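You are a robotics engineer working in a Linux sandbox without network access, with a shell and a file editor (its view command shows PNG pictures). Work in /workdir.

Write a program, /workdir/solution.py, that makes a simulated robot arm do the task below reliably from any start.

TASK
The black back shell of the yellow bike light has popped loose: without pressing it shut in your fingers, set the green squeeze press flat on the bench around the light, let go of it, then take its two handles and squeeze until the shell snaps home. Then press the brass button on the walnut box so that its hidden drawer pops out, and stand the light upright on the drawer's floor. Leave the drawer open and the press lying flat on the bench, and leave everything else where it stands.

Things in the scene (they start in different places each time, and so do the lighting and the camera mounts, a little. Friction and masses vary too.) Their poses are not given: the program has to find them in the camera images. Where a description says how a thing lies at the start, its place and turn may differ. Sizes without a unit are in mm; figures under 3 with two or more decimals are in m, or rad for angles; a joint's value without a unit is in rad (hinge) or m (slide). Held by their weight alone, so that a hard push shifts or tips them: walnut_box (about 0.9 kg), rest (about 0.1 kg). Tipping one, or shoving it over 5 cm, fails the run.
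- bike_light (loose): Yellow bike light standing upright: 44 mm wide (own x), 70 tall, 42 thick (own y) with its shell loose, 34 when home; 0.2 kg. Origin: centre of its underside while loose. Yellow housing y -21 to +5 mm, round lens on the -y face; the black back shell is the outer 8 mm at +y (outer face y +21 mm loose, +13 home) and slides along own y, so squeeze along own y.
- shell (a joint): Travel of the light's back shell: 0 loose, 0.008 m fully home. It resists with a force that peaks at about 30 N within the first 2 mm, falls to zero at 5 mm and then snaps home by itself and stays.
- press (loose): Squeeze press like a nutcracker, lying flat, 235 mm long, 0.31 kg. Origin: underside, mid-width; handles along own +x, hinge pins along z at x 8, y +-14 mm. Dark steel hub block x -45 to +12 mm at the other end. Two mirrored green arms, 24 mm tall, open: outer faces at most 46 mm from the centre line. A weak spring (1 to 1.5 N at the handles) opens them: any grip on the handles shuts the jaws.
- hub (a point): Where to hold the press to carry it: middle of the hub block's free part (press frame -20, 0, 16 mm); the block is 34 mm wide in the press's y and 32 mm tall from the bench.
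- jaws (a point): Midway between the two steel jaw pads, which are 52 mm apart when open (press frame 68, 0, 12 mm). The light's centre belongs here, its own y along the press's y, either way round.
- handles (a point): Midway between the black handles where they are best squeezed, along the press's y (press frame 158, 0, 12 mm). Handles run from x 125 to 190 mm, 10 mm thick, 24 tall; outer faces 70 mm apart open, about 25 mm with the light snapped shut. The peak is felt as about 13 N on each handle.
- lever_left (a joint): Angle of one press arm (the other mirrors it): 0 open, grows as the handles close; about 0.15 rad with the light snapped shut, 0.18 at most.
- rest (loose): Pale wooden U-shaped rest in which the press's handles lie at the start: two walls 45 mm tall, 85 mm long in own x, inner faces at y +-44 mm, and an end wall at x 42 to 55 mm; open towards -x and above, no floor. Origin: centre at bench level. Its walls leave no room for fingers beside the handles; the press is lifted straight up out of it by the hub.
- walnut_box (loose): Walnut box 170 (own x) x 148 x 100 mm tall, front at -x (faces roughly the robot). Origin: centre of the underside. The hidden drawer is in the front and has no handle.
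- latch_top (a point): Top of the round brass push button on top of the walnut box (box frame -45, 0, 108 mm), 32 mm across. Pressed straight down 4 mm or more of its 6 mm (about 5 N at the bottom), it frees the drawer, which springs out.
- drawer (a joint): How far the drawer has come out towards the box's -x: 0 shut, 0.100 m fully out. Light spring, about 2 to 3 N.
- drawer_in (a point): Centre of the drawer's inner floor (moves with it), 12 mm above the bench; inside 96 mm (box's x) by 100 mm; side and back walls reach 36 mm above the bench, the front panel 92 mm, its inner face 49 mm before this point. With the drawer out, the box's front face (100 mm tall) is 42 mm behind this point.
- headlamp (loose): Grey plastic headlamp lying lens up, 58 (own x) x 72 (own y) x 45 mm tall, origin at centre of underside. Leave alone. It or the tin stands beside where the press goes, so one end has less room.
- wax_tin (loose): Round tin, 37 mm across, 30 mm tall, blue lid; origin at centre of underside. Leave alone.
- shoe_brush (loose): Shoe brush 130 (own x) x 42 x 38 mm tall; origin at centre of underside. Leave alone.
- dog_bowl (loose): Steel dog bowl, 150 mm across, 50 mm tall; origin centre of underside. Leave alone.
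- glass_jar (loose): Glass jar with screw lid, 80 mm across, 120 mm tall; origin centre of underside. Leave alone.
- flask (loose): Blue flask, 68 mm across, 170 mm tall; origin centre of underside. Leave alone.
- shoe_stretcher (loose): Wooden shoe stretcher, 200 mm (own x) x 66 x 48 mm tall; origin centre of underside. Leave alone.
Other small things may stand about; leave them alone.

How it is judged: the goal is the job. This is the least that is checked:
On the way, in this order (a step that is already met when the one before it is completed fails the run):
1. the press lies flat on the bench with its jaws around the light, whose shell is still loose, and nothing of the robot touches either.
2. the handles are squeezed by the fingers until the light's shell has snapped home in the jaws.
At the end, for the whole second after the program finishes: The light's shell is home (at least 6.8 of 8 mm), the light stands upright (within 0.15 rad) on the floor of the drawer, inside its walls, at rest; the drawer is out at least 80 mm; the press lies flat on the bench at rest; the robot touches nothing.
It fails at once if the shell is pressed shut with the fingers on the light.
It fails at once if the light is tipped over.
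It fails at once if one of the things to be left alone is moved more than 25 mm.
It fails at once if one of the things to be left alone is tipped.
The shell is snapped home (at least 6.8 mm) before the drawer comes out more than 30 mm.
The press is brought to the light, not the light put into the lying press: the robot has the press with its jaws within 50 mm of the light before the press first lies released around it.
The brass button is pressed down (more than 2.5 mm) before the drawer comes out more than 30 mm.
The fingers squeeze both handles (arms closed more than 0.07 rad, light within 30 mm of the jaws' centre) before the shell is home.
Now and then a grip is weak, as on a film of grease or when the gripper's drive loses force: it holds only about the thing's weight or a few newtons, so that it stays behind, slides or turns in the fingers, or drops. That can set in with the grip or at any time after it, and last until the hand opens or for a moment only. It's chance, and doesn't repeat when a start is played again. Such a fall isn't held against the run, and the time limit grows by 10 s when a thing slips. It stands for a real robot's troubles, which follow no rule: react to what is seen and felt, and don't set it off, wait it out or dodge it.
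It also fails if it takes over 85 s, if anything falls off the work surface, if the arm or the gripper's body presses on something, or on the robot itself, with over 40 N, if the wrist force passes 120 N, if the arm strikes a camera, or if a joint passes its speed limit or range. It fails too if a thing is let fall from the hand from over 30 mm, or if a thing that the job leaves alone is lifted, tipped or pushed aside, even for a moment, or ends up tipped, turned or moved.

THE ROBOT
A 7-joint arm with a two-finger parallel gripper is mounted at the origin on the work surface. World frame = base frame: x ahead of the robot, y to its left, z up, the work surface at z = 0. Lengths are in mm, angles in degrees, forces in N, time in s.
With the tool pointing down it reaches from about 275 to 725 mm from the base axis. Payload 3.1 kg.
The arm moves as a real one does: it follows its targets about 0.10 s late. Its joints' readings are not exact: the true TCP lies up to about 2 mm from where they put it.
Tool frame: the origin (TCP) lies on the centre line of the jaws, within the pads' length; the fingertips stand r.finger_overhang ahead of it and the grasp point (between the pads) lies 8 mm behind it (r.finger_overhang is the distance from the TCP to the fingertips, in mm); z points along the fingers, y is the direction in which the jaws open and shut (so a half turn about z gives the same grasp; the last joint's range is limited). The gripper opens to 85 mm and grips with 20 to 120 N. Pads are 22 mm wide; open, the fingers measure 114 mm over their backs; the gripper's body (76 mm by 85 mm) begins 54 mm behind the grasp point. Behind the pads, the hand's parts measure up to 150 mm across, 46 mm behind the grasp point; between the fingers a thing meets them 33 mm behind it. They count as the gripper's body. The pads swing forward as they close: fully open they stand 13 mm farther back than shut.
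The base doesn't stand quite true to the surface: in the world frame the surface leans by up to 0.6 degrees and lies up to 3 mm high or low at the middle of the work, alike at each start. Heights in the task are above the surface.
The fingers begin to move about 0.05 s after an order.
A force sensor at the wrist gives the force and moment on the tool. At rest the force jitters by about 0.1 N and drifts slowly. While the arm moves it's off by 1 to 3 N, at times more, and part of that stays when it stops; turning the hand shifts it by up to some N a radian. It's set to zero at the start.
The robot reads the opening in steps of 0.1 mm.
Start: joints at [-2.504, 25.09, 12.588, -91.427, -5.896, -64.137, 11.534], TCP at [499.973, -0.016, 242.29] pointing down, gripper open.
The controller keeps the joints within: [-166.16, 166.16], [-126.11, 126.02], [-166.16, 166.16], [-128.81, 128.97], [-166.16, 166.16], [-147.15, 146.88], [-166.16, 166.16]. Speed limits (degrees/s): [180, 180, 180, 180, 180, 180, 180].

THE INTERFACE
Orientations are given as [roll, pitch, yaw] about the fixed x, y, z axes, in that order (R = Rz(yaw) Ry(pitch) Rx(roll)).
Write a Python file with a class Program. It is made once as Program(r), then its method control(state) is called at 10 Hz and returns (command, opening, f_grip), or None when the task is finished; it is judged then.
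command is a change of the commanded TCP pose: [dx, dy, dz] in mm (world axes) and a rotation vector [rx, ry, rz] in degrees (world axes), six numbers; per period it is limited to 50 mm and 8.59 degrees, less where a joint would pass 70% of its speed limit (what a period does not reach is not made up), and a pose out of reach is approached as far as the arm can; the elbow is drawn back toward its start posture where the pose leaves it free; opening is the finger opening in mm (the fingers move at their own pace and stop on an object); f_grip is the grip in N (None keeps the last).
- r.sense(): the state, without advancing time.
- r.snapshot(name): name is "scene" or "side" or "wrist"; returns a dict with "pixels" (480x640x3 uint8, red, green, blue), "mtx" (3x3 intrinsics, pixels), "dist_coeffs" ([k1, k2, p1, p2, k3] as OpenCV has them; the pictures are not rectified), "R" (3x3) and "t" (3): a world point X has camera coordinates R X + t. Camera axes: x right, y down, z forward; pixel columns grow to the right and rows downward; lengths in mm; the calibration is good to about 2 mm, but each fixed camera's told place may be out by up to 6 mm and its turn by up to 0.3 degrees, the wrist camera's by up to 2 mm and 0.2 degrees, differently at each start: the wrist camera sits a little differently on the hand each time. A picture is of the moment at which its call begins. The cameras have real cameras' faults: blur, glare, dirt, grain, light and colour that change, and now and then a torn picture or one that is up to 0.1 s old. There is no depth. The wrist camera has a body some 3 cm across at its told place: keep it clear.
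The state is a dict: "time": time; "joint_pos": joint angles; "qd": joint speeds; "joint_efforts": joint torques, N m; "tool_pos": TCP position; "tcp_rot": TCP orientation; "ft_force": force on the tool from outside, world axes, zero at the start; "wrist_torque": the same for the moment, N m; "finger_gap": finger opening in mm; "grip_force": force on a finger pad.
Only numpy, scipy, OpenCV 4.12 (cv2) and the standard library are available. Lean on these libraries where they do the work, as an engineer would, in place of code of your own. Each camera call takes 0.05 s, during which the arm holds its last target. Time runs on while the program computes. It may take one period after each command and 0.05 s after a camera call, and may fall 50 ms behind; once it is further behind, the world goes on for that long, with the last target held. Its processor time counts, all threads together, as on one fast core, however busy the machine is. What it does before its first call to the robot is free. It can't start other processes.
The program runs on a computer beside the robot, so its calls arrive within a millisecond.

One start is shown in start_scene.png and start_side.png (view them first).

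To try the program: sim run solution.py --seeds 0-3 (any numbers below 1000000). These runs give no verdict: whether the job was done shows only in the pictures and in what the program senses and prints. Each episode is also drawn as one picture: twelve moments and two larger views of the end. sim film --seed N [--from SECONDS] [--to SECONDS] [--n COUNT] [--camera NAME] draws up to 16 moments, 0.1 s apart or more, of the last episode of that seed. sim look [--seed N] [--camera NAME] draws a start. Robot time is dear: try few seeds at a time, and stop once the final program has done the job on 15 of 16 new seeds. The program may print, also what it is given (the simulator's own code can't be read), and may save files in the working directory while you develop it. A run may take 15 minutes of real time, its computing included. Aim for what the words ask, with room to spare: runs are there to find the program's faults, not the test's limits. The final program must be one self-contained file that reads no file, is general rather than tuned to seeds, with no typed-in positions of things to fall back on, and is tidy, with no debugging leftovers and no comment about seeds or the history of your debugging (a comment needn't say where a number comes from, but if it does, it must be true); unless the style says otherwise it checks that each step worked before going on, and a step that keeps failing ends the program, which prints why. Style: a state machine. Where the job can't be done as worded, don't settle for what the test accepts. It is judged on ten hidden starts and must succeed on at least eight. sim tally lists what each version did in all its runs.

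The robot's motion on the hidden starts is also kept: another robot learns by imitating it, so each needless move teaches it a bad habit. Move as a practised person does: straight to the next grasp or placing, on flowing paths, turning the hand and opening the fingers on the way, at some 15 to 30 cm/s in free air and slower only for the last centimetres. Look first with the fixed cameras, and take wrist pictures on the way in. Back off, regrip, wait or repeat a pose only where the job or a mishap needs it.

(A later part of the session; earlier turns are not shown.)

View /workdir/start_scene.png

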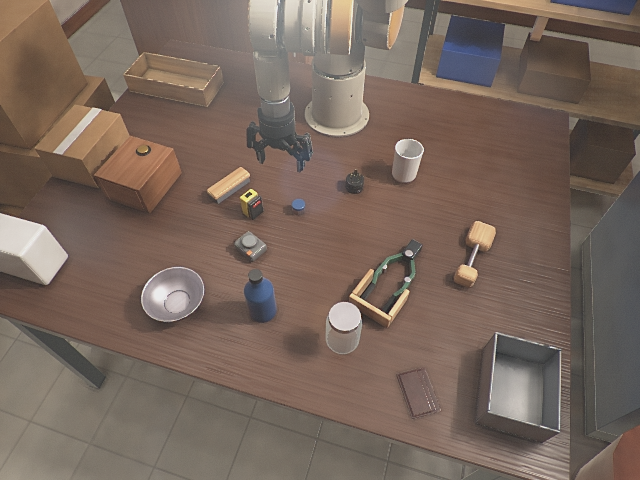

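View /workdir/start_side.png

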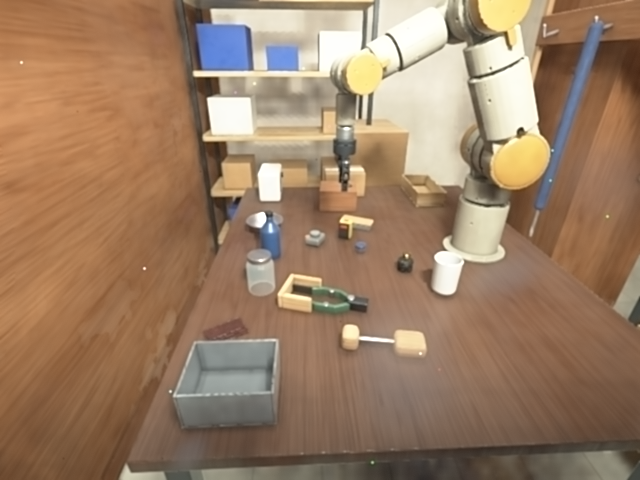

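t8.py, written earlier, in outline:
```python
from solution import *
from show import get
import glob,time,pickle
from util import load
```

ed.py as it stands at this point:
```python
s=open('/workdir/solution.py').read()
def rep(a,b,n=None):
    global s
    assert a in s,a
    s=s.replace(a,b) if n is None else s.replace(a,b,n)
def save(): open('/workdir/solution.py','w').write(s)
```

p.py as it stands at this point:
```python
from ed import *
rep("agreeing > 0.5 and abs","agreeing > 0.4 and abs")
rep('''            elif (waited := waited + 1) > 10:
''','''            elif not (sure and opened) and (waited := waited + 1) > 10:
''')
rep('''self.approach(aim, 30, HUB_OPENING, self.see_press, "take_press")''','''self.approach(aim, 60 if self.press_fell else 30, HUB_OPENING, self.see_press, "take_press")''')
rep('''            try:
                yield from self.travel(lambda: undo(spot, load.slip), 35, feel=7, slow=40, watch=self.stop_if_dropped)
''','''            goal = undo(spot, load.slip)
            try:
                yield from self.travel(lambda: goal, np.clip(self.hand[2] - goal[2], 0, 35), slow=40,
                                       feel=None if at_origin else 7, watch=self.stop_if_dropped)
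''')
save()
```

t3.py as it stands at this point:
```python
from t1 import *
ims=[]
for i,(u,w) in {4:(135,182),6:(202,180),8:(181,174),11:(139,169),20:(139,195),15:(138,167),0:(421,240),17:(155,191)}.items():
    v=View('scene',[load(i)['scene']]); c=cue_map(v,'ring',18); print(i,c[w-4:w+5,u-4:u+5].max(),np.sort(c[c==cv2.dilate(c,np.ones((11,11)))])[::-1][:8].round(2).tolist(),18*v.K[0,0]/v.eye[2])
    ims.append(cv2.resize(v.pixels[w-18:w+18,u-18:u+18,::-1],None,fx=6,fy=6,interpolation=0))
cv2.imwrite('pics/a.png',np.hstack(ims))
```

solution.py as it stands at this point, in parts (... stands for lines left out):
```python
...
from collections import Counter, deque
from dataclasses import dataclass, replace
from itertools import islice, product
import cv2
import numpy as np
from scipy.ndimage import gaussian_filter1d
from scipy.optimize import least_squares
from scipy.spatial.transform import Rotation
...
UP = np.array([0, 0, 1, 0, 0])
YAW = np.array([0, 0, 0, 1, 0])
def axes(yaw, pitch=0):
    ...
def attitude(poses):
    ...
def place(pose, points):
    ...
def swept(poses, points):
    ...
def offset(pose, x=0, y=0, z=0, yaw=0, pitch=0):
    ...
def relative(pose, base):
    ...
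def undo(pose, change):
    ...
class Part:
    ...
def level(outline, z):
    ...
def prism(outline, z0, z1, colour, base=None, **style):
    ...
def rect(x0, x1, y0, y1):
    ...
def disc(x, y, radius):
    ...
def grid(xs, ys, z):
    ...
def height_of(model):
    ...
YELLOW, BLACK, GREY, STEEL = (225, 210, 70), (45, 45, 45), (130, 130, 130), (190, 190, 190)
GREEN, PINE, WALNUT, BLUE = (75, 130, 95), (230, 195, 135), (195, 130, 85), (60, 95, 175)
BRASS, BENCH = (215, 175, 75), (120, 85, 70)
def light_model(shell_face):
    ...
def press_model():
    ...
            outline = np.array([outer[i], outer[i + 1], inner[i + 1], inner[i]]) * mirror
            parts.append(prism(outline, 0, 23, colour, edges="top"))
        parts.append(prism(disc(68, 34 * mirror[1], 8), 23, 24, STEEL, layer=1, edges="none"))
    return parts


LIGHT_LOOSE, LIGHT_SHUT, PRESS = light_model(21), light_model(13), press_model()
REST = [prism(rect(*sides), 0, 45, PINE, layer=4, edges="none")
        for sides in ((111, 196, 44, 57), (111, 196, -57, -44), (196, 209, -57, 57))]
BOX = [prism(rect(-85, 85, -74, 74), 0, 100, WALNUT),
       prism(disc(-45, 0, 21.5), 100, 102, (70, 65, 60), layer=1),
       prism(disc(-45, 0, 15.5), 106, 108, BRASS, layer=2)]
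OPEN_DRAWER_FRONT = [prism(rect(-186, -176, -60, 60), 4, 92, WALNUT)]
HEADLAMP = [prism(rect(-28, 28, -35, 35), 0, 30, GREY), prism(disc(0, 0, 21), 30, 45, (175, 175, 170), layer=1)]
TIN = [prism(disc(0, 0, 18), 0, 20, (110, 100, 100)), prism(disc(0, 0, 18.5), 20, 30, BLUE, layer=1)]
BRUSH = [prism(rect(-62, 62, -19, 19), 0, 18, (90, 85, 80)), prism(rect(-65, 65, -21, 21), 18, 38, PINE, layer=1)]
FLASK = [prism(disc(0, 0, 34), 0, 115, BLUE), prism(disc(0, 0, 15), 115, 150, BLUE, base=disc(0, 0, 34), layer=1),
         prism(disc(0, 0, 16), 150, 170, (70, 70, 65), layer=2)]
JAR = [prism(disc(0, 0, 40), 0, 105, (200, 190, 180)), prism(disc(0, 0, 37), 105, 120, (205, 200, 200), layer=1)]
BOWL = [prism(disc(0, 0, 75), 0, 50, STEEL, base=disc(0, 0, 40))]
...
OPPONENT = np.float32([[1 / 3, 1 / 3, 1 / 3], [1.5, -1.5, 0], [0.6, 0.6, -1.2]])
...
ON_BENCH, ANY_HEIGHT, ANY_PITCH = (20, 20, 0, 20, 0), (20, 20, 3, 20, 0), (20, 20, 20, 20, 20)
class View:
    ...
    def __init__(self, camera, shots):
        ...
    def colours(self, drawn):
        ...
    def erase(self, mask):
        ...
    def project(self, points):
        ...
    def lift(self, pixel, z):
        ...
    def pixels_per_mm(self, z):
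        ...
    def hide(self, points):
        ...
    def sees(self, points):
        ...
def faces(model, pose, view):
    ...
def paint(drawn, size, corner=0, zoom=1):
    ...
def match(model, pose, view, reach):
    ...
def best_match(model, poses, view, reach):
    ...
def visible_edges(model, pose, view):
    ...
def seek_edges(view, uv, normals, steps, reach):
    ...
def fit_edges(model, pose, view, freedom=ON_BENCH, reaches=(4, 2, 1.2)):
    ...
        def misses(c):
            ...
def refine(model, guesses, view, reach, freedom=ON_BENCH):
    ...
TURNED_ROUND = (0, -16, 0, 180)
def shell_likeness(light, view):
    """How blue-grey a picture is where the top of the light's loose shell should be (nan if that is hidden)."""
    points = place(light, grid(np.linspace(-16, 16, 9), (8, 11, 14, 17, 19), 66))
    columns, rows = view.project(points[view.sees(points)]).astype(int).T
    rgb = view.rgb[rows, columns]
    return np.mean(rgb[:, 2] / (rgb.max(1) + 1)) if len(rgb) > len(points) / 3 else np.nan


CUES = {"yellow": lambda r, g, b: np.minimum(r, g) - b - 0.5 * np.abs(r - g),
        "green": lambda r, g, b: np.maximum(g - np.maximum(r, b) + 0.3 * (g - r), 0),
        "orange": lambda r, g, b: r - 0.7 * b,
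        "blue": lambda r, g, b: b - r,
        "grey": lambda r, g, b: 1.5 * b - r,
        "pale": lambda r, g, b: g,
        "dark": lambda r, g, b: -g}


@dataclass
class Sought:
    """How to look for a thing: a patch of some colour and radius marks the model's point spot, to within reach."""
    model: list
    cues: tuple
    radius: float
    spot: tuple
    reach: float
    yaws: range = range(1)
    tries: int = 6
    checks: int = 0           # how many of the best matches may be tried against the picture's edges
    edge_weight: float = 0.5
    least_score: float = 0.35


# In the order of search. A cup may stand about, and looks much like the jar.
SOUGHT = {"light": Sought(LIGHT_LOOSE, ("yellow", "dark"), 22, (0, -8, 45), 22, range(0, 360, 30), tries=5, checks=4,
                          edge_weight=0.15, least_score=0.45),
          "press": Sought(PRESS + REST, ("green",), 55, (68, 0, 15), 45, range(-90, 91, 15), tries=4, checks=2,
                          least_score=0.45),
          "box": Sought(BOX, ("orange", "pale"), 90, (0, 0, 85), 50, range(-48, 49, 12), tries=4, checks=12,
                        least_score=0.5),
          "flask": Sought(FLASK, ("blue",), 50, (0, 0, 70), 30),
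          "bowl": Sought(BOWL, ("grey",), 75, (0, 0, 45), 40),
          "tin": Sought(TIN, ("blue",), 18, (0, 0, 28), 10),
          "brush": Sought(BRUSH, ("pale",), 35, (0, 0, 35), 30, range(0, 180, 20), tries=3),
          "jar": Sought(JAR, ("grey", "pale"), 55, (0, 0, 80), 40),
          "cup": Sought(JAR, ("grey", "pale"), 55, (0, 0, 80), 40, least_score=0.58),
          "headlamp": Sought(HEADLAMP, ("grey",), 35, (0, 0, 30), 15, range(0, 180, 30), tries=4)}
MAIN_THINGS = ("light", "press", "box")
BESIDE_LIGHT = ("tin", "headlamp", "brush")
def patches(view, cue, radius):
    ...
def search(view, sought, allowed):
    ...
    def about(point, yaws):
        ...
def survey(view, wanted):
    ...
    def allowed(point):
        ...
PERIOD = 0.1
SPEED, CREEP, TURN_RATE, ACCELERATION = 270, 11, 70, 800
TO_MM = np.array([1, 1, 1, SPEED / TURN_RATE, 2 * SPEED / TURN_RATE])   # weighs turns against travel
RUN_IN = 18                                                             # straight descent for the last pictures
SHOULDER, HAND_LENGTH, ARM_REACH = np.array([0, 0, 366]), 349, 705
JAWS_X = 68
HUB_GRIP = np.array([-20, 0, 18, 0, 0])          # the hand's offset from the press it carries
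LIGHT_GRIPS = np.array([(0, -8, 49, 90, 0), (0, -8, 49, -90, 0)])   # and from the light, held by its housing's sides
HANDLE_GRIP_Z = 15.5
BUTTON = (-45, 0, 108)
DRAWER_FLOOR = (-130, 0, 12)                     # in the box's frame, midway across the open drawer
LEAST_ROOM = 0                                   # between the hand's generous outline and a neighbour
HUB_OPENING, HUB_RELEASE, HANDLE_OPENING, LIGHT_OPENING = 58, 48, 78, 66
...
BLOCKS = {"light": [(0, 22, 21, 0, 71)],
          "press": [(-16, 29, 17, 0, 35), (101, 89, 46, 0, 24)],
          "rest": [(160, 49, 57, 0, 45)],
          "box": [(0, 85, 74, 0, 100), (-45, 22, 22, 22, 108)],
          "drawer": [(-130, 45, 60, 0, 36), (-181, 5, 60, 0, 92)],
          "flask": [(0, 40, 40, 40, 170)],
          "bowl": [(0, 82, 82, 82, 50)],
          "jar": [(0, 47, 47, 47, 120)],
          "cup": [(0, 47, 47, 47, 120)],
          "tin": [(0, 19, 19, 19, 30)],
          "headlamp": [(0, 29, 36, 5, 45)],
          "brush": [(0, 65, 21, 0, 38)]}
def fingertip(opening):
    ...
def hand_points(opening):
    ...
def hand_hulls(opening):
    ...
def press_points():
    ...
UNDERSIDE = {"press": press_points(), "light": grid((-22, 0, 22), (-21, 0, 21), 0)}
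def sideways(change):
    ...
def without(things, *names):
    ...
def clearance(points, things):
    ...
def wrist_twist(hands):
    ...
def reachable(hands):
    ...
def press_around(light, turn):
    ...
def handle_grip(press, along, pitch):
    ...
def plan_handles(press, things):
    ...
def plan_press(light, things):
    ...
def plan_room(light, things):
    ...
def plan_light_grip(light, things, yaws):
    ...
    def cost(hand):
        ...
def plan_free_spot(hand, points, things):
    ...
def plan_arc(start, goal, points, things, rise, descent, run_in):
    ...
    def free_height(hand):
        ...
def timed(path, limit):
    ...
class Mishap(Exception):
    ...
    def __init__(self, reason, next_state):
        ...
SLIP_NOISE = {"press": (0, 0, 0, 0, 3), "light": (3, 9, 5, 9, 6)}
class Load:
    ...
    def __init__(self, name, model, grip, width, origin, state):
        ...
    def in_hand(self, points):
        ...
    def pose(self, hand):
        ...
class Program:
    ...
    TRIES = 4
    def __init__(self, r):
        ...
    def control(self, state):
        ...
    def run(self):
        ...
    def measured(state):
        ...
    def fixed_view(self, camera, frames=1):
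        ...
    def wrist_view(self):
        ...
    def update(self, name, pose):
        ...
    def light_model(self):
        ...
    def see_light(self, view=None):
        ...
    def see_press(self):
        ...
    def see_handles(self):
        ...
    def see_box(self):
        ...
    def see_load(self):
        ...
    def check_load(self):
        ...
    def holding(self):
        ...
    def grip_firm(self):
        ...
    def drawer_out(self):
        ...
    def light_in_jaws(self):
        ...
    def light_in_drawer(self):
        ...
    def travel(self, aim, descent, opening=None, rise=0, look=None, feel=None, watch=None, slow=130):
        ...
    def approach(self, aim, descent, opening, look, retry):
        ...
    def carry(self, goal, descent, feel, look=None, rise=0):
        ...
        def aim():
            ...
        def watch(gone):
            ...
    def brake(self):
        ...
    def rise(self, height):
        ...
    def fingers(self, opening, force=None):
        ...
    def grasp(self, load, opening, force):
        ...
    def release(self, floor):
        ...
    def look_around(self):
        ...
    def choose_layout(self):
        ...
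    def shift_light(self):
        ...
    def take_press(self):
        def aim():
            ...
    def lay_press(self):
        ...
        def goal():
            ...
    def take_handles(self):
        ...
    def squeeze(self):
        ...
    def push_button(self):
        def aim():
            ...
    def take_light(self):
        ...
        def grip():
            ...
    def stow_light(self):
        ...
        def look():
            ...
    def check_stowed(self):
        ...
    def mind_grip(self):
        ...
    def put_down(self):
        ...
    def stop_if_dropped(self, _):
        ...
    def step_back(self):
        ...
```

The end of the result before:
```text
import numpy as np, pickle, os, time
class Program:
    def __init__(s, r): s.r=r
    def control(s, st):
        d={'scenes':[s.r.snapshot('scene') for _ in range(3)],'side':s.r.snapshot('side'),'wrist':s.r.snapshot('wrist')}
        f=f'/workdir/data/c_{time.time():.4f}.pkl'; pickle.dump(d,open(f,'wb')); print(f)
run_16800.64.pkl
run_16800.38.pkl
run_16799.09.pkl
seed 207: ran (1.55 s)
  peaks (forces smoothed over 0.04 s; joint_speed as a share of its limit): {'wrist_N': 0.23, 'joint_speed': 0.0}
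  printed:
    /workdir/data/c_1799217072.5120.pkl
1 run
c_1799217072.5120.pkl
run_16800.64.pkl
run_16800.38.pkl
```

```bash
cd /workdir && mv data/c_1799217072.5120.pkl data/c207.pkl; cat > t18.py <<'E'
from t8 import *
import solution as S
d=pickle.load(open('data/c207.pkl','rb')); ims=[]
for sh in [d['scenes']]+[[s] for s in d['scenes']]:
    v=View('scene',sh); ok=lambda p:p[0]>200 and np.hypot(*p[:2])<950 and abs(p[1])<620
    print(v.gain,v.bench,search(v,SOUGHT['press'],ok))
    P=[px for px in patches(v,'green',55) if ok(v.lift(px,15))][:8]; print([v.lift(p,15)[:2].round() for p in P])
    im=v.pixels[:,:,::-1].copy()
    for i,p in enumerate(P): cv2.putText(im,str(i),tuple(p),0,.5,(0,0,255),1)
    ims.append(cv2.resize(im,None,fx=1.5,fy=1.5))
cv2.imwrite('pics/a.png',np.vstack([np.hstack(ims[:2]),np.hstack(ims[2:])]))
E
python3 t18.py
```

View /workdir/pics/a.png

```text
1.1547953380237925 [128.7 101.8  87. ] (0.2423497438430786, array([ 151.9, -138.3,    0. ,  -75. ,    0. ]))
[array([527., 257.]), array([ 237., -174.]), array([355., -59.]), array([ 659., -228.]), array([ 796., -159.]), array([770.,  21.]), array([387., 561.])]
1.1334152776544744 [126.2 100.   85.5] (0.25136053562164307, array([ 152.1, -139.1,    0. ,  -75. ,    0. ]))
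[array([523., 259.]), array([355., -59.]), array([ 213., -190.]), array([ 664., -234.]), array([391., 559.])]
1.1944325117631391 [133.4 105.   90. ] (0.23668797314167023, array([ 151.9, -138.3,    0. ,  -75. ,    0. ]))
[array([527., 257.]), array([355., -59.]), array([ 237., -174.]), array([ 659., -228.]), array([387., 561.]), array([ 811., -154.])]
1.1618787730823863 [129.6 102.6  87.3] (0.24127638339996338, array([ 151.9, -138.3,    0. ,  -75. ,    0. ]))
[array([523., 259.]), array([ 237., -174.]), array([359., -58.]), array([ 659., -230.]), array([ 790., -159.]), array([768.,   8.])]
```

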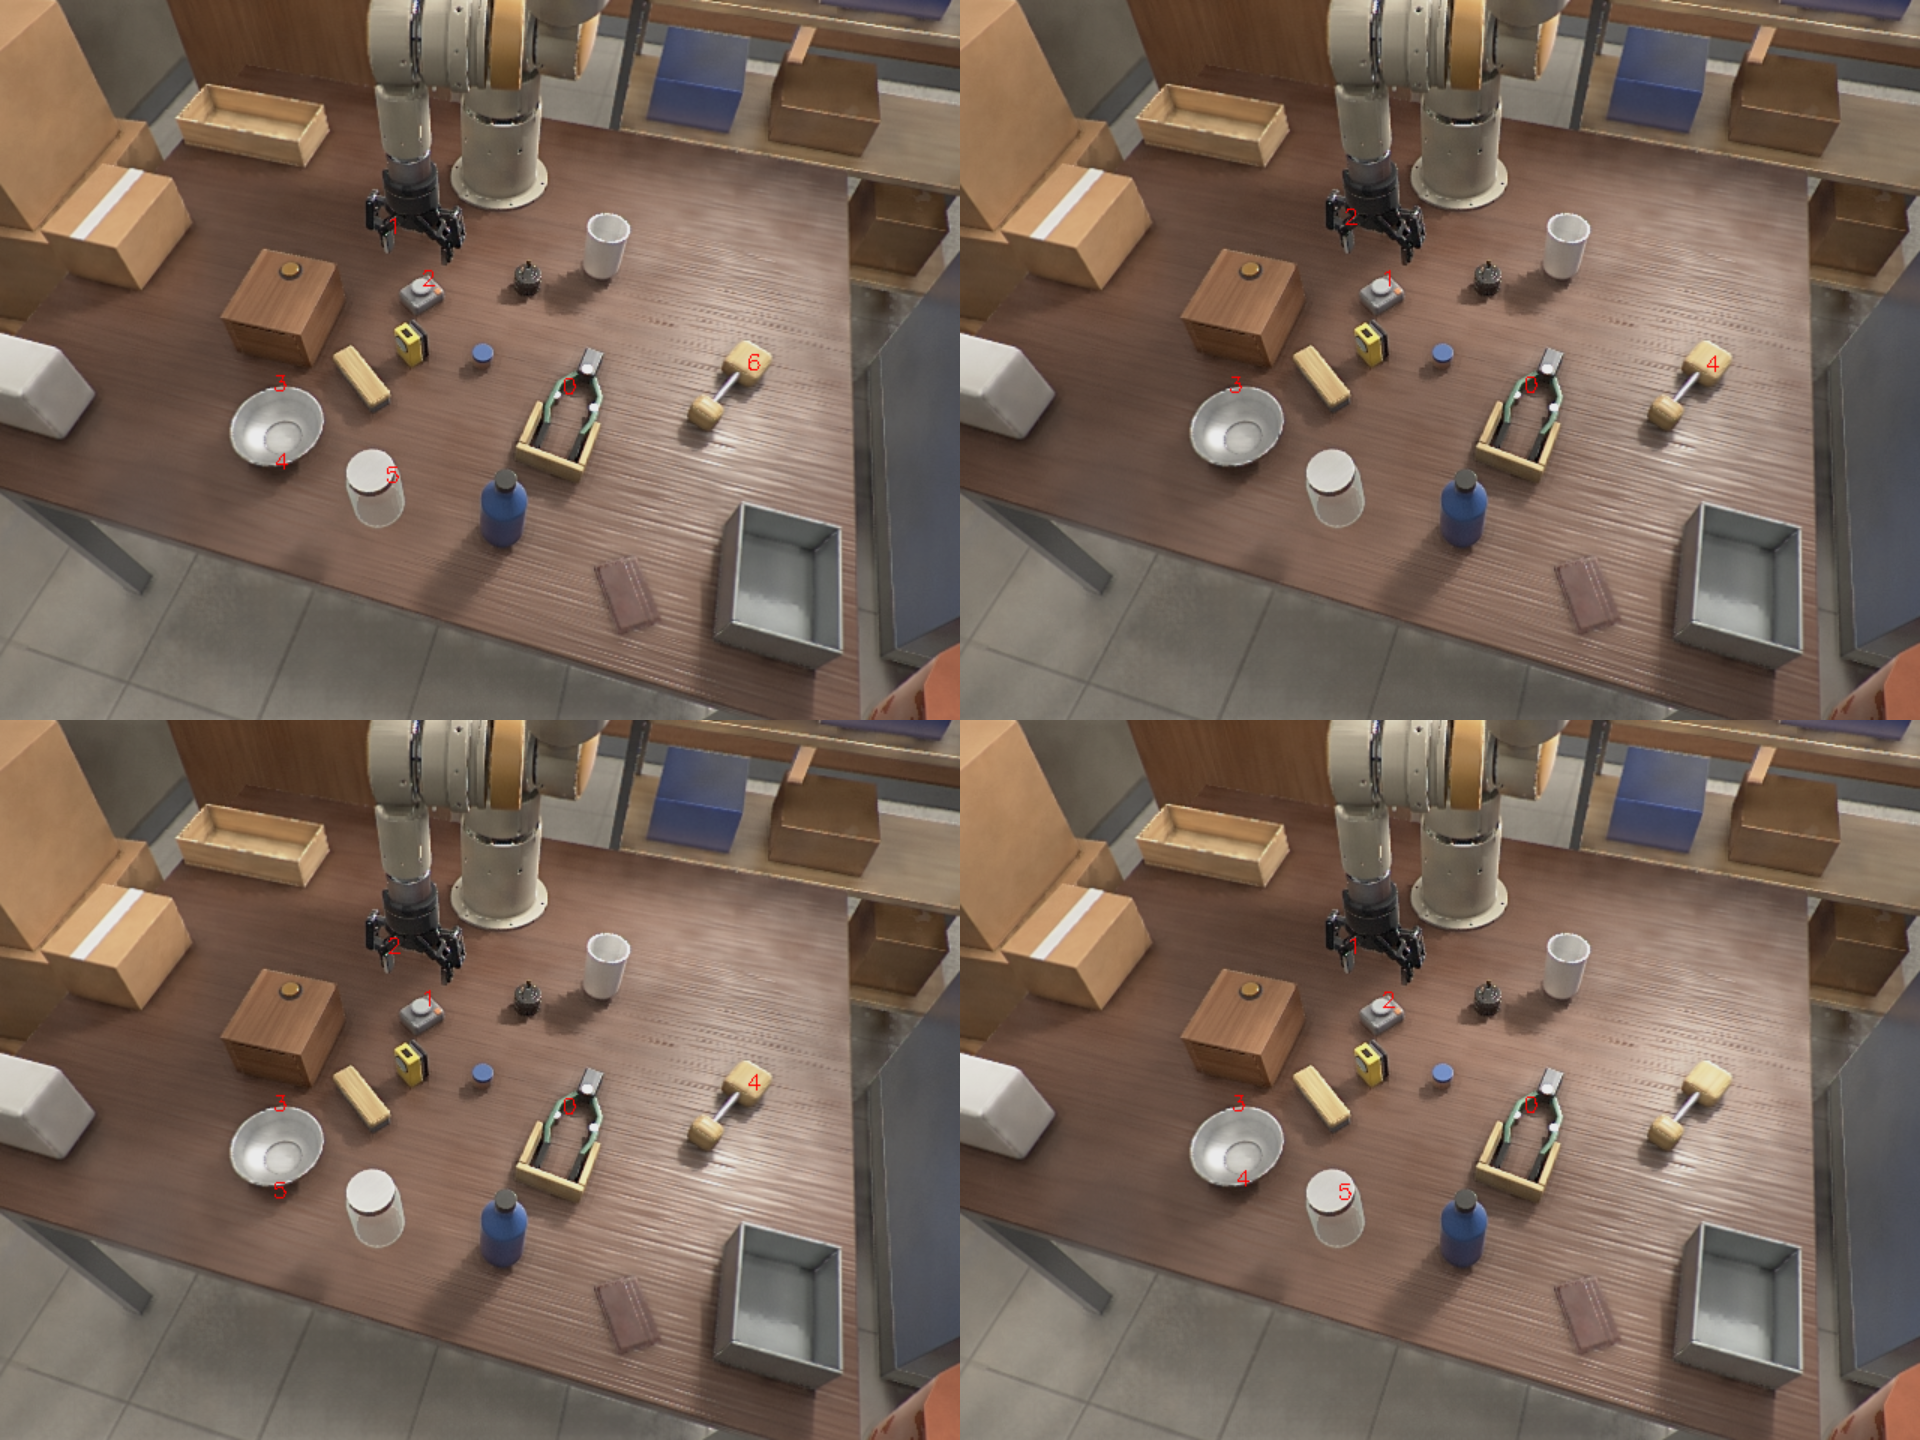

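```bash
cd /workdir && sim look --seed 300 --camera scene; ls looks | head -3; python3 -c "
import cv2;print(cv2.imread('looks/100.png').shape)"; grep -l "sim look" *.sh *.py 2>/dev/null; cat > t19.py <<'E'
from t8 import *
d=pickle.load(open('data/c207.pkl','rb')); v=View('scene',d['scenes']); so=SOUGHT['press']
ok=lambda p:p[0]>200 and np.hypot(*p[:2])<950 and abs(p[1])<620
for px in [px for px in patches(v,'green',55) if ok(v.lift(px,15))][:4]:
    pt=v.lift(px,15); ms=sorted((match(so.model,offset(np.array([*pt,y,0]),*np.negative(so.spot)),v,45) for y in so.yaws),key=lambda f:-f[0])
    print(pt,[(round(s,2),p,round(fit_edges(so.model,p,v,reaches=(9,5))[1],2)) for s,p in ms[:3]])
E
python3 t19.py
```

```text
picture: /workdir/pics/look_85.png
100.png
101.png
102.png
(480, 640, 3)
[527.1 256.7  15. ] [(0.35, array([467.7, 274.5,   0. ,   0. ,   0. ]), np.float64(0.77)), (0.29, array([473.5, 303.2,   0. , -15. ,   0. ]), np.float64(0.76)), (0.22, array([539.7, 212.9,   0. ,  90. ,   0. ]), 0.0)]
[ 236.7 -174.4   15. ] [(0.46, array([ 162.5, -141.3,    0. ,  -75. ,    0. ]), 0.0), (0.43, array([ 145.2, -148.5,    0. ,  -60. ,    0. ]), 0.0), (0.42, array([ 167.1, -123.6,    0. ,  -90. ,    0. ]), 0.0)]
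[355.5 -59.   15. ] [(0.33, array([ 329.6, -124.1,    0. ,   90. ,    0. ]), 0.0), (0.3, array([ 294.4, -121.6,    0. ,   75. ,    0. ]), 0.0), (0.28, array([218.8, -68.3,   0. ,  30. ,   0. ]), 0.0)]
[ 658.7 -228.    15. ] [(0.22, array([ 636.3, -327.4,    0. ,   60. ,    0. ]), 0.0), (0.22, array([ 676.9, -326.5,    0. ,   75. ,    0. ]), 0.0), (0.22, array([ 626.8, -277.8,    0. ,   90. ,    0. ]), 0.0)]
```

```bash
cd /workdir && time (for s in $(seq 300 459); do f=$(sim look --seed $s --camera scene | awk '{print $2}'); mv $f looks/$s.png; done); ls looks | wc -l
cat > t20.py <<'E'
from t8 import *
import solution as S, re, sys
from multiprocessing import Pool
base=load(0)['scene']
items=[(f's{i}',[load(i)['scene']]) for i in range(24)]+[(f[5:-4],pickle.load(open(f,'rb'))['scenes']) for f in sorted(glob.glob('data/c[0-9]*.pkl'))]
items+=[(f[6:-4],[dict(base,pixels=cv2.imread(f)[:,:,::-1].copy())]) for f in sorted(glob.glob('looks/*.png'))]
_s=S.search
def job(it):
    sc=[]
    def search(v,so,al):
        r=_s(v,so,al); sc.append(round(float(r[0]),2)); return r
    S.search=search; View.maps.clear()
    t=time.process_time(); F=survey(View('scene',it[1]),SOUGHT); return it[0],sc,F,time.process_time()-t
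if __name__=='__main__':
    R=Pool(4).map(job,items); pickle.dump(R,open(sys.argv[1],'wb'))
    print('time',np.mean([r[3] for r in R]).round(2),max(r[3] for r in R))
    for k,n in enumerate(SOUGHT):
        print(n,SOUGHT[n].least_score,[(r[0],r[1][k]) for r in sorted(R,key=lambda r:r[1][k])[:9]])
E
python3 t20.py data/sv0.pk
```

```text
240
time 0.71 0.836444200999999
light 0.45 [('146', 0.47), ('c146', 0.51), ('456', 0.51), ('399', 0.58), ('131', 0.6), ('110', 0.61), ('361', 0.61), ('413', 0.61), ('120', 0.62)]
press 0.45 [('c207', 0.24), ('128', 0.26), ('115', 0.28), ('451', 0.31), ('390', 0.32), ('400', 0.33), ('340', 0.36), ('113', 0.48), ('159', 0.52)]
box 0.5 [('334', 0.41), ('395', 0.51), ('146', 0.52), ('378', 0.53), ('391', 0.53), ('364', 0.54), ('373', 0.54), ('420', 0.54), ('375', 0.55)]
flask 0.35 [('359', 0.49), ('128', 0.51), ('329', 0.53), ('165', 0.61), ('436', 0.61), ('100', 0.62), ('370', 0.62), ('c165', 0.63), ('433', 0.63)]
bowl 0.35 [('322', 0.52), ('316', 0.56), ('302', 0.58), ('328', 0.58), ('s20', 0.59), ('128', 0.59), ('166', 0.61), ('123', 0.62), ('449', 0.62)]
tin 0.35 [('359', 0.47), ('129', 0.52), ('c129', 0.53), ('166', 0.53), ('155', 0.58), ('c155', 0.59), ('329', 0.6), ('399', 0.72), ('162', 0.73)]
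brush 0.35 [('136', 0.61), ('165', 0.61), ('148', 0.62), ('426', 0.62), ('361', 0.63), ('325', 0.64), ('354', 0.64), ('c165', 0.65), ('103', 0.65)]
jar 0.35 [('s5', 0.53), ('345', 0.55), ('135', 0.65), ('128', 0.67), ('c135', 0.68), ('123', 0.68), ('137', 0.69), ('394', 0.69), ('c123', 0.7)]
cup 0.58 [('129', 0.33), ('c129', 0.34), ('345', 0.35), ('c171', 0.39), ('415', 0.39), ('302', 0.4), ('458', 0.41), ('s23', 0.42), ('127', 0.42)]
headlamp 0.35 [('345', 0.4), ('169', 0.5), ('433', 0.57), ('128', 0.58), ('156', 0.6), ('322', 0.61), ('394', 0.61), ('c156', 0.62), ('151', 0.62)]

real	6m27.638s
user	0m4.297s
sys	0m1.089s
```

```bash
cd /workdir && cat > t21.py <<'E'
from t20 import *
R={r[0]:r for r in pickle.load(open(sys.argv[1],'rb'))}; I=dict(items); ims=[]
def draw(im,model,pose,v,k,o):
    for part,idx,uv,c in faces(model,pose,v): cv2.polylines(im,[(((uv-o+.5)*k-.5)*16).astype(np.int32)],True,(0,255,0),1,16,4)
for n in sys.argv[2:]:
    View.maps.clear(); v=View('scene',I[n]); im=v.pixels[90:390,80:560,::-1].copy()
    for k,p in R[n][2].items(): draw(im,SOUGHT[k].model,p,v,1,(80,90))
    cv2.putText(im,n,(5,20),0,.7,(0,0,255),2); ims.append(im)
ims+=[ims[0]*0]*(-len(ims)%4)
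cv2.imwrite(f'pics/a.png',np.vstack([np.hstack(ims[i:i+4]) for i in range(0,len(ims),4)]))
E
python3 t21.py data/sv0.pk 128 115 451 390 400 340 113 159 334 395 378 391 364 373 420 375 456 399 359 345
```

View /workdir/pics/a.png

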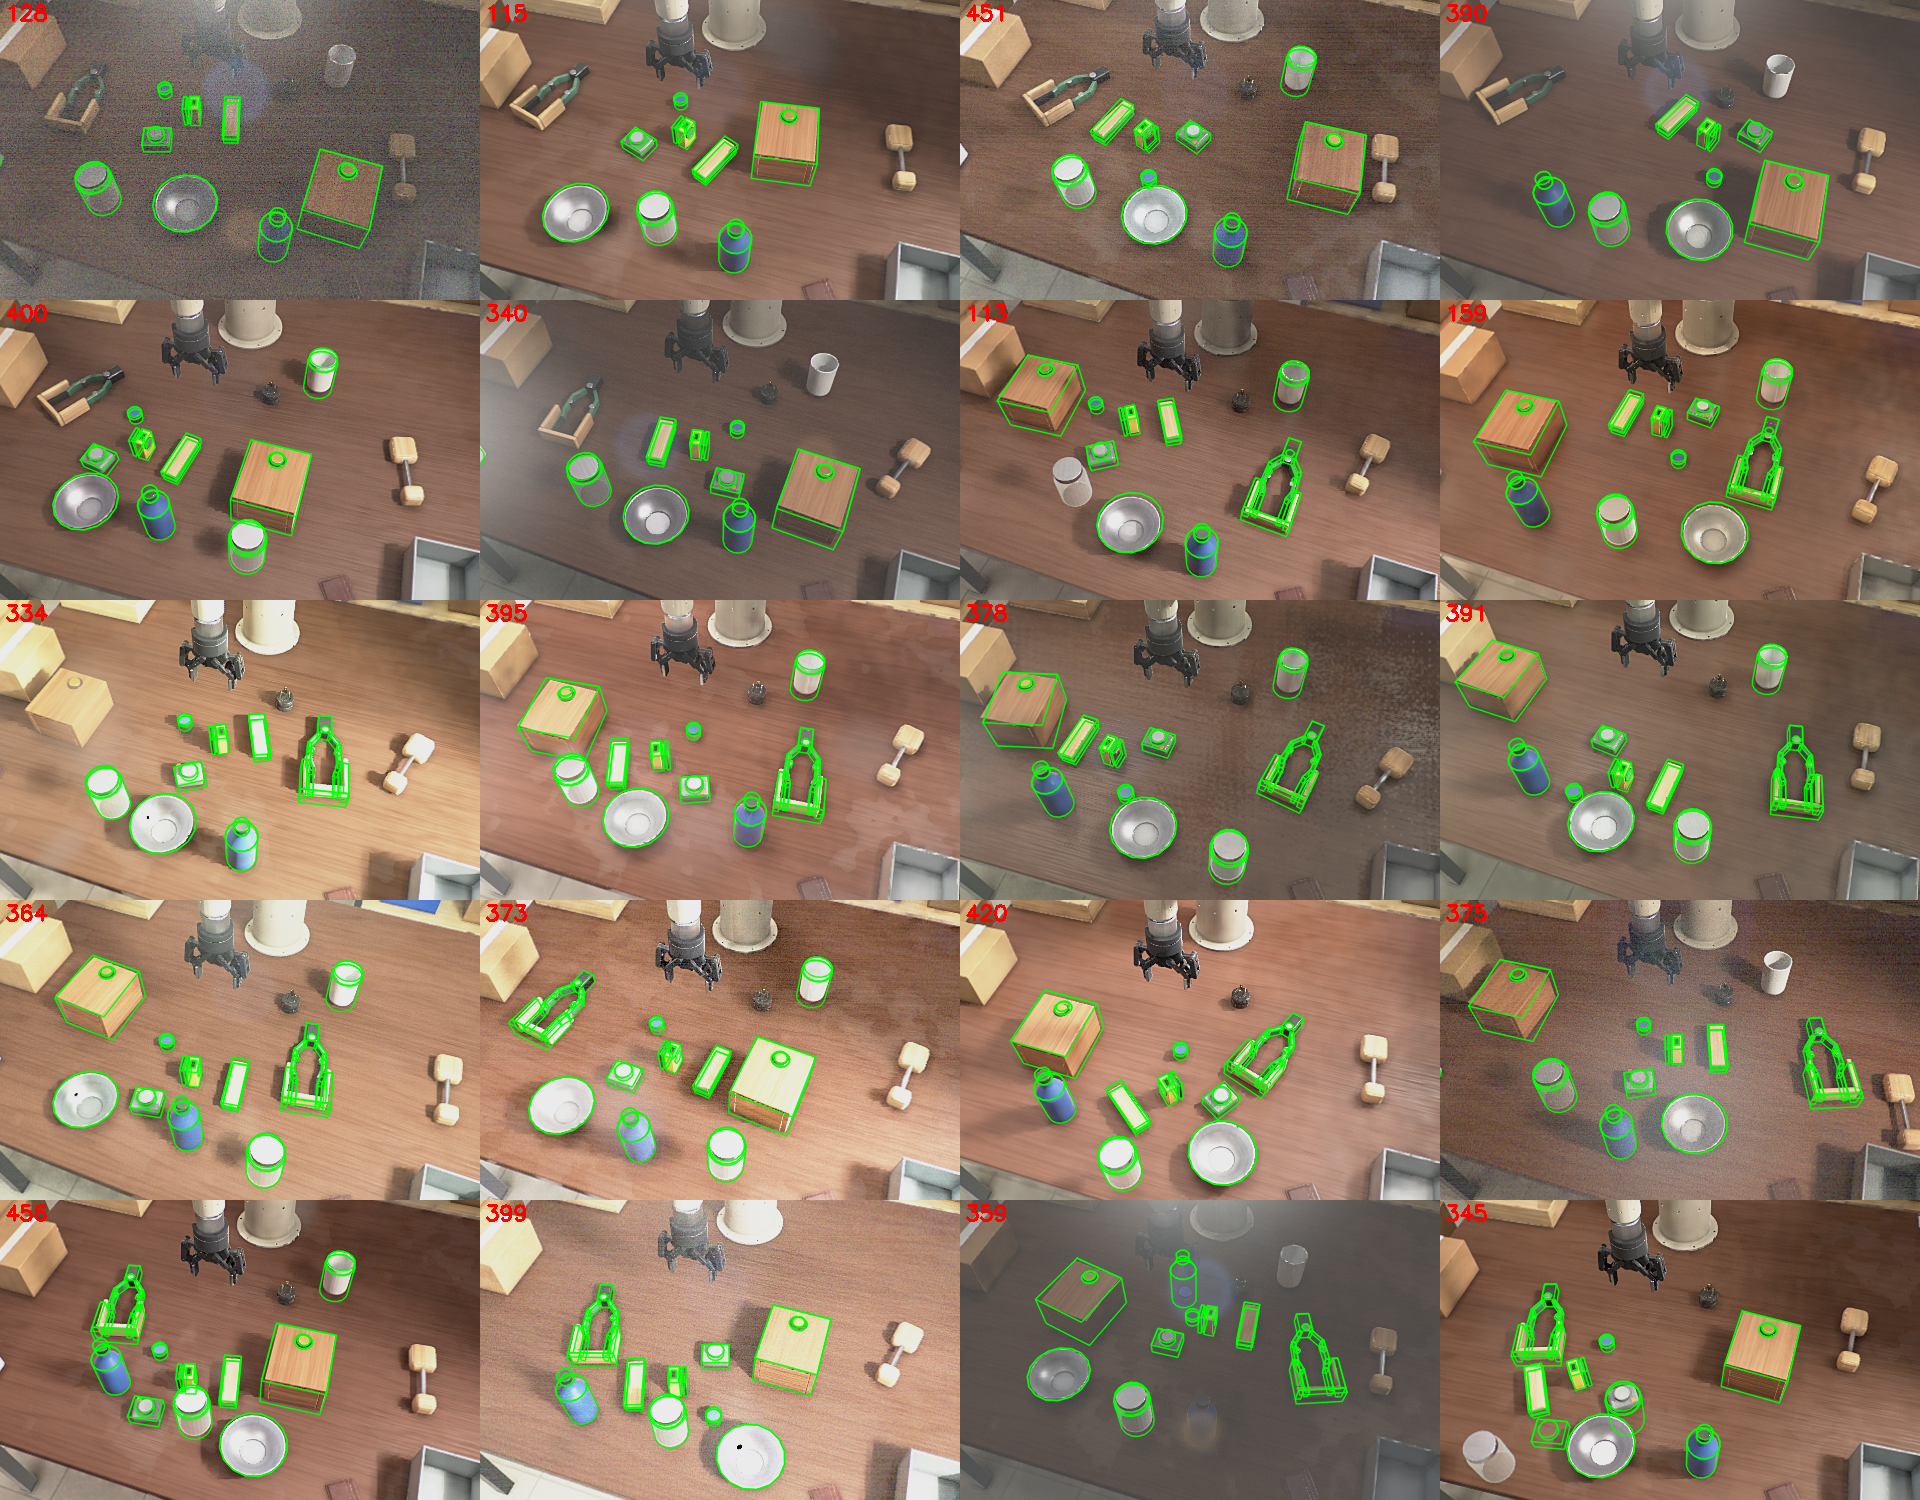

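```bash
cd /workdir && cat > t19.py <<'E'
from t20 import *
I=dict(items)
for n in '128 115 451 390 400 340'.split():
  View.maps.clear(); v=View('scene',I[n]); so=SOUGHT['press']; print(n)
  ok=lambda p:p[0]>200 and np.hypot(*p[:2])<950 and abs(p[1])<620
  for px in [px for px in patches(v,'green',55) if ok(v.lift(px,15))][:4]:
    pt=v.lift(px,15); ms=sorted((match(so.model,offset(np.array([*pt,y,0]),*np.negative(so.spot)),v,45) for y in so.yaws),key=lambda f:-f[0])
    print('  ',pt,[(round(s,2),p[[0,1,3]],round(float(fit_edges(so.model,p,v,reaches=(9,5))[1]),2)) for s,p in ms[:3]])
E
python3 t19.py
```

```text
128
   [ 436.5 -380.7   15. ] [(0.54, array([ 380.1, -362.8,    0. ]), 0.0), (0.42, array([ 385.9, -360.2,  -90. ]), 0.0), (0.38, array([ 361.4, -340.6,  -75. ]), 0.0)]
   [762.   45.1  15. ] [(0.15, array([646.6,  28. ,  30. ]), 0.68), (0.14, array([649.9,  21.2,  45. ]), 0.34), (0.12, array([669.8,  -8.9,  60. ]), 0.5)]
   [ 551.7 -119.    15. ] [(0.23, array([ 539.5, -104.9,  -90. ]), 0.0), (0.22, array([ 501.4, -109.5,  -75. ]), 0.0), (0.16, array([ 484.3, -116.9,  -60. ]), 0.0)]
   [714.1 379.7  15. ] [(0.18, array([706.3, 263.3,  90. ]), 0.45), (0.11, array([692.7, 490.3, -90. ]), 0.0), (0.1, array([711.3, 398. , -30. ]), 0.37)]
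115
   [ 428.7 -381.2   15. ] [(0.57, array([ 380.7, -368.1,  -15. ]), 0.87), (0.47, array([ 384.4, -340.7,  -30. ]), 0.0), (0.38, array([ 380.7, -372. ,  -90. ]), 0.0)]
   [ 547.3 -115.1   15. ] [(0.23, array([558.2, -73.6, -60. ]), 0.0), (0.21, array([ 527.3, -185.6,   90. ]), 0.0), (0.2, array([568. , -68.9, -75. ]), 0.0)]
   [ 219. -132.   15.] [(0.47, array([217.3, -92.7, -75. ]), 0.0), (0.43, array([231.7, -78.8, -90. ]), 0.0), (0.43, array([ 202.7, -105.5,  -60. ]), 0.0)]
   [487.1   7.2  15. ] [(0.3, array([409.1, -39. ,  45. ]), 0.0), (0.25, array([473.2, -73.3,  60. ]), 0.0), (0.24, array([386.8, -10.8,  30. ]), 0.0)]
451
   [ 412.6 -277.5   15. ] [(0.58, array([ 356.7, -254.5,  -30. ]), 0.92), (0.56, array([ 366. , -234.9,  -45. ]), 0.0), (0.38, array([ 395.7, -310.2,   60. ]), 0.0)]
   [714.7  59.6  15. ] [(0.15, array([679.5,  72.8, -90. ]), 0.41), (0.12, array([643.2, 115.3, -75. ]), 0.0), (0.12, array([720.5, 113.2, -45. ]), 0.26)]
   [ 695.8 -159.7   15. ] [(0.11, array([ 614.2, -134.7,  -30. ]), 0.0), (0.11, array([ 614.3, -153.9,  -15. ]), 0.0), (0.11, array([ 698., -122.,  -90.]), 0.0)]
   [481.4  66.7  15. ] [(0.27, array([501.5, 141.7, -75. ]), 0.0), (0.24, array([466.7, 130.4, -60. ]), 0.0), (0.22, array([446.7, 137.1, -90. ]), 0.0)]
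390
   [ 432.5 -351.6   15. ] [(0.61, array([ 367.8, -326.3,  -30. ]), 0.0), (0.6, array([ 384.5, -303.5,  -45. ]), 0.0), (0.47, array([ 376.8, -352. ,  -75. ]), 0.0)]
   [706.7 241.6  15. ] [(0.25, array([619.8, 239.1,  15. ]), 0.0), (0.2, array([676.6, 202.1,  75. ]), 0.0), (0.2, array([608.3, 269.8,   0. ]), 0.0)]
   [737.  -23.7  15. ] [(0.21, array([ 762., -123.,   75.]), 0.0), (0.2, array([ 774.1, -127.1,   90. ]), 0.0), (0.2, array([ 746.1, -116.5,   60. ]), 0.0)]
   [412.7 283.8  15. ] [(0.33, array([368.8, 301.6,  30. ]), 0.0), (0.32, array([348.2, 315.8,  15. ]), 0.0), (0.3, array([442.3, 248.9,  75. ]), 0.0)]
400
   [ 436. -350.   15.] [(0.64, array([ 371.4, -324.7,  -30. ]), 0.0), (0.52, array([ 379.3, -299.5,  -45. ]), 0.0), (0.47, array([ 358.6, -350.1,  -15. ]), 0.0)]
   [226.7 -79.   15. ] [(0.39, array([ 212.8, -112.7,    0. ]), 0.0), (0.37, array([ 220.4, -123.9,   90. ]), 0.0), (0.34, array([ 214.4, -127.2,   15. ]), 0.0)]
340
   [ 465.2 -315.2   15. ] [(0.73, array([ 409.9, -303.5,    0. ]), 0.0), (0.55, array([ 407.7, -269.7,  -15. ]), 0.0), (0.47, array([ 411. , -346.1,   15. ]), 0.0)]
   [605.  145.2  15. ] [(0.28, array([558.3, 161.6, -90. ]), 0.0), (0.24, array([617. , 232.3, -75. ]), 0.0), (0.23, array([569.1, 119.1,  90. ]), 0.0)]
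   [ 737.4 -194.5   15. ] [(0.16, array([ 752. , -125.5,  -60. ]), 0.0), (0.15, array([ 685.2, -175.1,  -75. ]), 0.0), (0.14, array([ 719.6, -123.6,  -90. ]), 0.0)]
   [313.9 189.9  15. ] [(0.36, array([286. , 180.1,  15. ]), 0.0), (0.31, array([261.3, 221.9,   0. ]), 0.0), (0.3, array([286.7, 156.9,  30. ]), 0.0)]
```

```bash
cd /workdir && cat > p.py <<'E'
from ed import *
rep('''0, 45, PINE, layer=4, edges="none")''','''0, 45, PINE, layer=4)''')
rep('''range(-90, 91, 15), tries=4, checks=2,
                          least_score=0.45)''','''range(-90, 91, 15), tries=4, checks=8,
                          least_score=0.45)''')
rep('''checks=12,
                        least_score=0.5)''','''checks=12,
                        least_score=0.4)''')
save()
E
cp solution.py sol_v22.py; python3 p.py; python3 t20.py data/sv1.pk; cat > t22.py <<'E'
from t8 import *
import sys
A,B=[{r[0]:r for r in pickle.load(open(f,'rb'))} for f in sys.argv[1:3]]
for n in MAIN_THINGS:
    D=[(k,relative(B[k][2][n],A[k][2][n])) for k in A if n in A[k][2] and n in B[k][2]]
    a=np.array([d for _,d in D]); print(n,a.mean(0),a.std(0),[(k,d[[0,1,3]]) for k,d in D if np.hypot(*d[:2])>8 or abs(d[3])>4])
    P=np.array([B[k][2][n] for k in B if n in B[k][2]]); print('   range',P.min(0),P.max(0),len(P),len(B))
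E
python3 t22.py data/sv0.pk data/sv1.pk
```

```text
time 0.79 0.8934257630000033
light 0.45 [('146', 0.47), ('c146', 0.51), ('456', 0.51), ('399', 0.58), ('131', 0.6), ('110', 0.61), ('361', 0.61), ('413', 0.61), ('120', 0.62)]
press 0.45 [('134', 0.45), ('351', 0.46), ('113', 0.47), ('433', 0.47), ('129', 0.48), ('165', 0.48), ('452', 0.49), ('312', 0.5), ('318', 0.5)]
box 0.4 [('334', 0.41), ('395', 0.51), ('146', 0.52), ('378', 0.53), ('391', 0.53), ('364', 0.54), ('373', 0.54), ('420', 0.54), ('375', 0.55)]
flask 0.35 [('359', 0.49), ('128', 0.51), ('329', 0.53), ('165', 0.61), ('436', 0.61), ('100', 0.62), ('370', 0.62), ('c165', 0.63), ('433', 0.63)]
bowl 0.35 [('322', 0.52), ('316', 0.56), ('302', 0.58), ('328', 0.58), ('s20', 0.59), ('128', 0.59), ('166', 0.61), ('123', 0.62), ('449', 0.62)]
tin 0.35 [('359', 0.47), ('129', 0.52), ('c129', 0.53), ('166', 0.53), ('155', 0.58), ('c155', 0.59), ('329', 0.6), ('399', 0.72), ('162', 0.73)]
brush 0.35 [('136', 0.61), ('165', 0.61), ('148', 0.62), ('426', 0.62), ('361', 0.63), ('325', 0.64), ('354', 0.64), ('c165', 0.65), ('103', 0.65)]
jar 0.35 [('s5', 0.53), ('345', 0.55), ('135', 0.65), ('128', 0.67), ('c135', 0.68), ('123', 0.68), ('137', 0.69), ('394', 0.69), ('c123', 0.7)]
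cup 0.58 [('129', 0.33), ('c129', 0.34), ('345', 0.35), ('c171', 0.39), ('415', 0.39), ('302', 0.4), ('458', 0.41), ('s23', 0.42), ('127', 0.42)]
headlamp 0.35 [('345', 0.4), ('169', 0.5), ('433', 0.57), ('128', 0.58), ('156', 0.6), ('322', 0.61), ('394', 0.61), ('c156', 0.62), ('151', 0.62)]
light [0. 0. 0. 0. 0.] [0. 0. 0. 0. 0.] []
   range [ 419.9 -137.8   -0.  -186.4    0. ] [692.  178.9   0.  177.6   0. ] 287 287
press [-6.6 -0.7  0.   0.9  0. ] [3.7 3.5 0.  2.2 0. ] [('s1', array([-4.5, -8. ,  6.2])), ('s9', array([-2.3, -3.8,  4. ])), ('101', array([-10.2,   1. ,   1.4])), ('102', array([-9.5, -2.4,  1. ])), ('104', array([-8.8,  0.6,  1.3])), ('105', array([-10.2,   0.6,   1.3])), ('109', array([-10.6,  -0.4,   1.4])), ('111', array([-8.7, -0.4,  0.3])), ('112', array([-7.7, -9.3,  5.5])), ('113', array([ 2.1, -9. ,  3.8])), ('116', array([-7.7,  2.7, -1.9])), ('118', array([-12.2,   1.2,   1.6])), ('121', array([-7.6,  8.2, -4.7])), ('122', array([-10.7,   5.4,  -1.7])), ('123', array([-12.2,   2.8,  -1.3])), ('124', array([-10.6,   1.4,  -0.6])), ('125', array([-8.4, -0.2,  0. ])), ('127', array([-8. , -0.2,  2.9])), ('129', array([-4. , -7.6,  4.6])), ('130', array([-10. ,  -1.1,   0.1])), ('131', array([-10.9,   4.4,  -2.4])), ('133', array([-9.3, -1. ,  1.4])), ('134', array([-11.8,  -0.1,   1.9])), ('135', array([-10.5,  -2.6,   2.8])), ('136', array([-10.2,  -2.8,   2. ])), ('137', array([-7.7,  2.3, -2.1])), ('138', array([-9.9,  0.6,  1.4])), ('140', array([-8. , -2.8,  1.3])), ('144', array([-10.7,  -6.6,   6.4])), ('145', array([-8.2, -3.6,  3.4])), ('148', array([-7.7, -3.8,  3.5])), ('149', array([-17.5,   5.1,  -1.6])), ('151', array([-11.9,  -7. ,   4.4])), ('152', array([-13. ,  -1.3,   0. ])), ('153', array([-10.1,  -3.7,   1.3])), ('155', array([-10.7,  -0.6,   0.8])), ('157', array([-7.8, -3.8,  4.1])), ('158', array([-9.3,  0.6,  0.8])), ('161', array([-11.5,   6.2,  -5.3])), ('162', array([-2.8, -7.8,  7.2])), ('163', array([-8.7, -5.4,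  3. ])), ('166', array([-11.1,  -7.6,   4.1])), ('167', array([-7.9,  5.9, -1.9])), ('170', array([-11.3,   1.1,   0.7])), ('171', array([-10.3,  -0.4,   0.7])), ('172', array([-9.8, -0.1,  0.9])), ('173', array([-11.9,   1.3,   1.1])), ('176', array([-11.1,  -2.4,   3.5])), ('178', array([-10.3,  -5.8,   2.4])), ('301', array([-10.9,   3.1,  -2.3])), ('303', array([-8. , -3. ,  1.1])), ('305', array([-8.2,  0.1,  0.2])), ('308', array([-9.4, -4.7,  3.5])), ('313', array([-8.4,  2.5, -1.4])), ('314', array([-10. ,  -2.9,   2.5])), ('315', array([-11.2,   5.1,  -1.9])), ('319', array([-8.5,  1. , -1.7])), ('320', array([-18.2, -25.9,  11.4])), ('324', array([-9. , -1.2, -0.5])), ('325', array([-8.2, -3.2,  2.4])), ('328', array([-8.9,  5.8, -3.9])), ('331', array([-11.5,   2.1,  -0.2])), ('332', array([-8.1, -4.8,  3. ])), ('334', array([-9.6, -4.7,  3.1])), ('336', array([ -5.8, -11.8,   7.8])), ('337', array([-11.9,  -9. ,   4.6])), ('338', array([-10. ,  -9.2,   6.1])), ('343', array([-15.7,  -3.6,   3.3])), ('345', array([-8. ,  1.2, -0.2])), ('346', array([-8.8,  3.9, -2.1])), ('347', array([-12.3,  -4.4,   4.8])), ('348', array([-8.9,  0.6,  2.1])), ('350', array([-11.3,  -1.2,   1.8])), ('352', array([-11.9,  -6.4,   2.5])), ('354', array([-12.6,  -0.5,   1. ])), ('355', array([-8.1, -7.5,  5.4])), ('359', array([-9.5,  3.8, -3.5])), ('361', array([-8.4,  2. ,  0.3])), ('366', array([-8. , -6.9,  3.3])), ('368', array([-8.1, -4. ,  2.4])), ('370', array([-7.9, -3.4,  3.8])), ('371', array([-9.6, -0.3,  0. ])), ('373', array([-11.2,   0.7,   0.2])), ('375', array([-10.5,   0.2,   1. ])), ('379', array([-9.9, -1.8,  1.3])), ('380', array([-9. ,  4.4, -2.1])), ('381', array([-12.9,  -3.5,   3.1])), ('383', array([-9.2, -0.8,  0.9])), ('385', array([-9.6,  0.1, -1.2])), ('386', array([-5.5, 11. , -6. ])), ('388', array([-11.9,  -4.2,   2.9])), ('394', array([-10.9,  -4.9,   3.6])), ('395', array([-11.2,   4.3,  -4. ])), ('396', array([-9.8,  0.7,  0. ])), ('398',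 array([-8.7,  0.1, -0.5])), ('399', array([-8.3, -0.9,  0.5])), ('402', array([-9.9,  0.9,  0. ])), ('403', array([-10. ,  -1.9,   0.8])), ('406', array([-8.4,  1.2, -1.1])), ('407', array([-7.3,  5.4, -3.3])), ('411', array([-11.5,  -0.5,   1.3])), ('413', array([-9.1, -2.6,  1.1])), ('414', array([-4.8, -9.7,  5.6])), ('416', array([-10.1,  -6.5,   4.1])), ('417', array([-12.8,   3.9,  -3.4])), ('422', array([-9.3, -2.8,  3.5])), ('423', array([-10. ,   1.5,  -0.4])), ('424', array([-9.6,  0.1,  0.2])), ('426', array([-8.9, -3.6,  4. ])), ('429', array([-9.5, -1. ,  0.8])), ('430', array([-11.2,  -0.6,   1.5])), ('431', array([-11.8,  -4.6,   2. ])), ('433', array([-10.4,   5.3,  -2.6])), ('434', array([-12.2, -12.4,   8.2])), ('435', array([-12.1,  -1.5,   0.6])), ('438', array([-15.2,  -1.7,   0.5])), ('440', array([-9.8,  3.7, -1.8])), ('441', array([-10.1,  -0.8,  -0.3])), ('443', array([-7.8, -8.7,  4.8])), ('444', array([-10.1,  -0. ,  -0. ])), ('448', array([-8.8, -1.9,  0.2])), ('449', array([-6.5,  5. , -1.6])), ('450', array([-10.8,  -0.9,   2.2])), ('453', array([-16.2,  -3.7,   3.4])), ('454', array([-10.3,  -0.8,   1.4])), ('456', array([-7.5,  5.4, -2.4])), ('459', array([-7.7, -4.4,  4.4]))]
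   range [ 268.5 -439.    -0.   -37.5    0. ] [550.2 481.1   0.   30.    0. ] 287 287
box [0. 0. 0. 0. 0.] [0. 0. 0. 0. 0.] []
   range [ 431.4 -446.2   -0.   -18.     0. ] [690.5 475.4   0.   15.    0. ] 287 287
```

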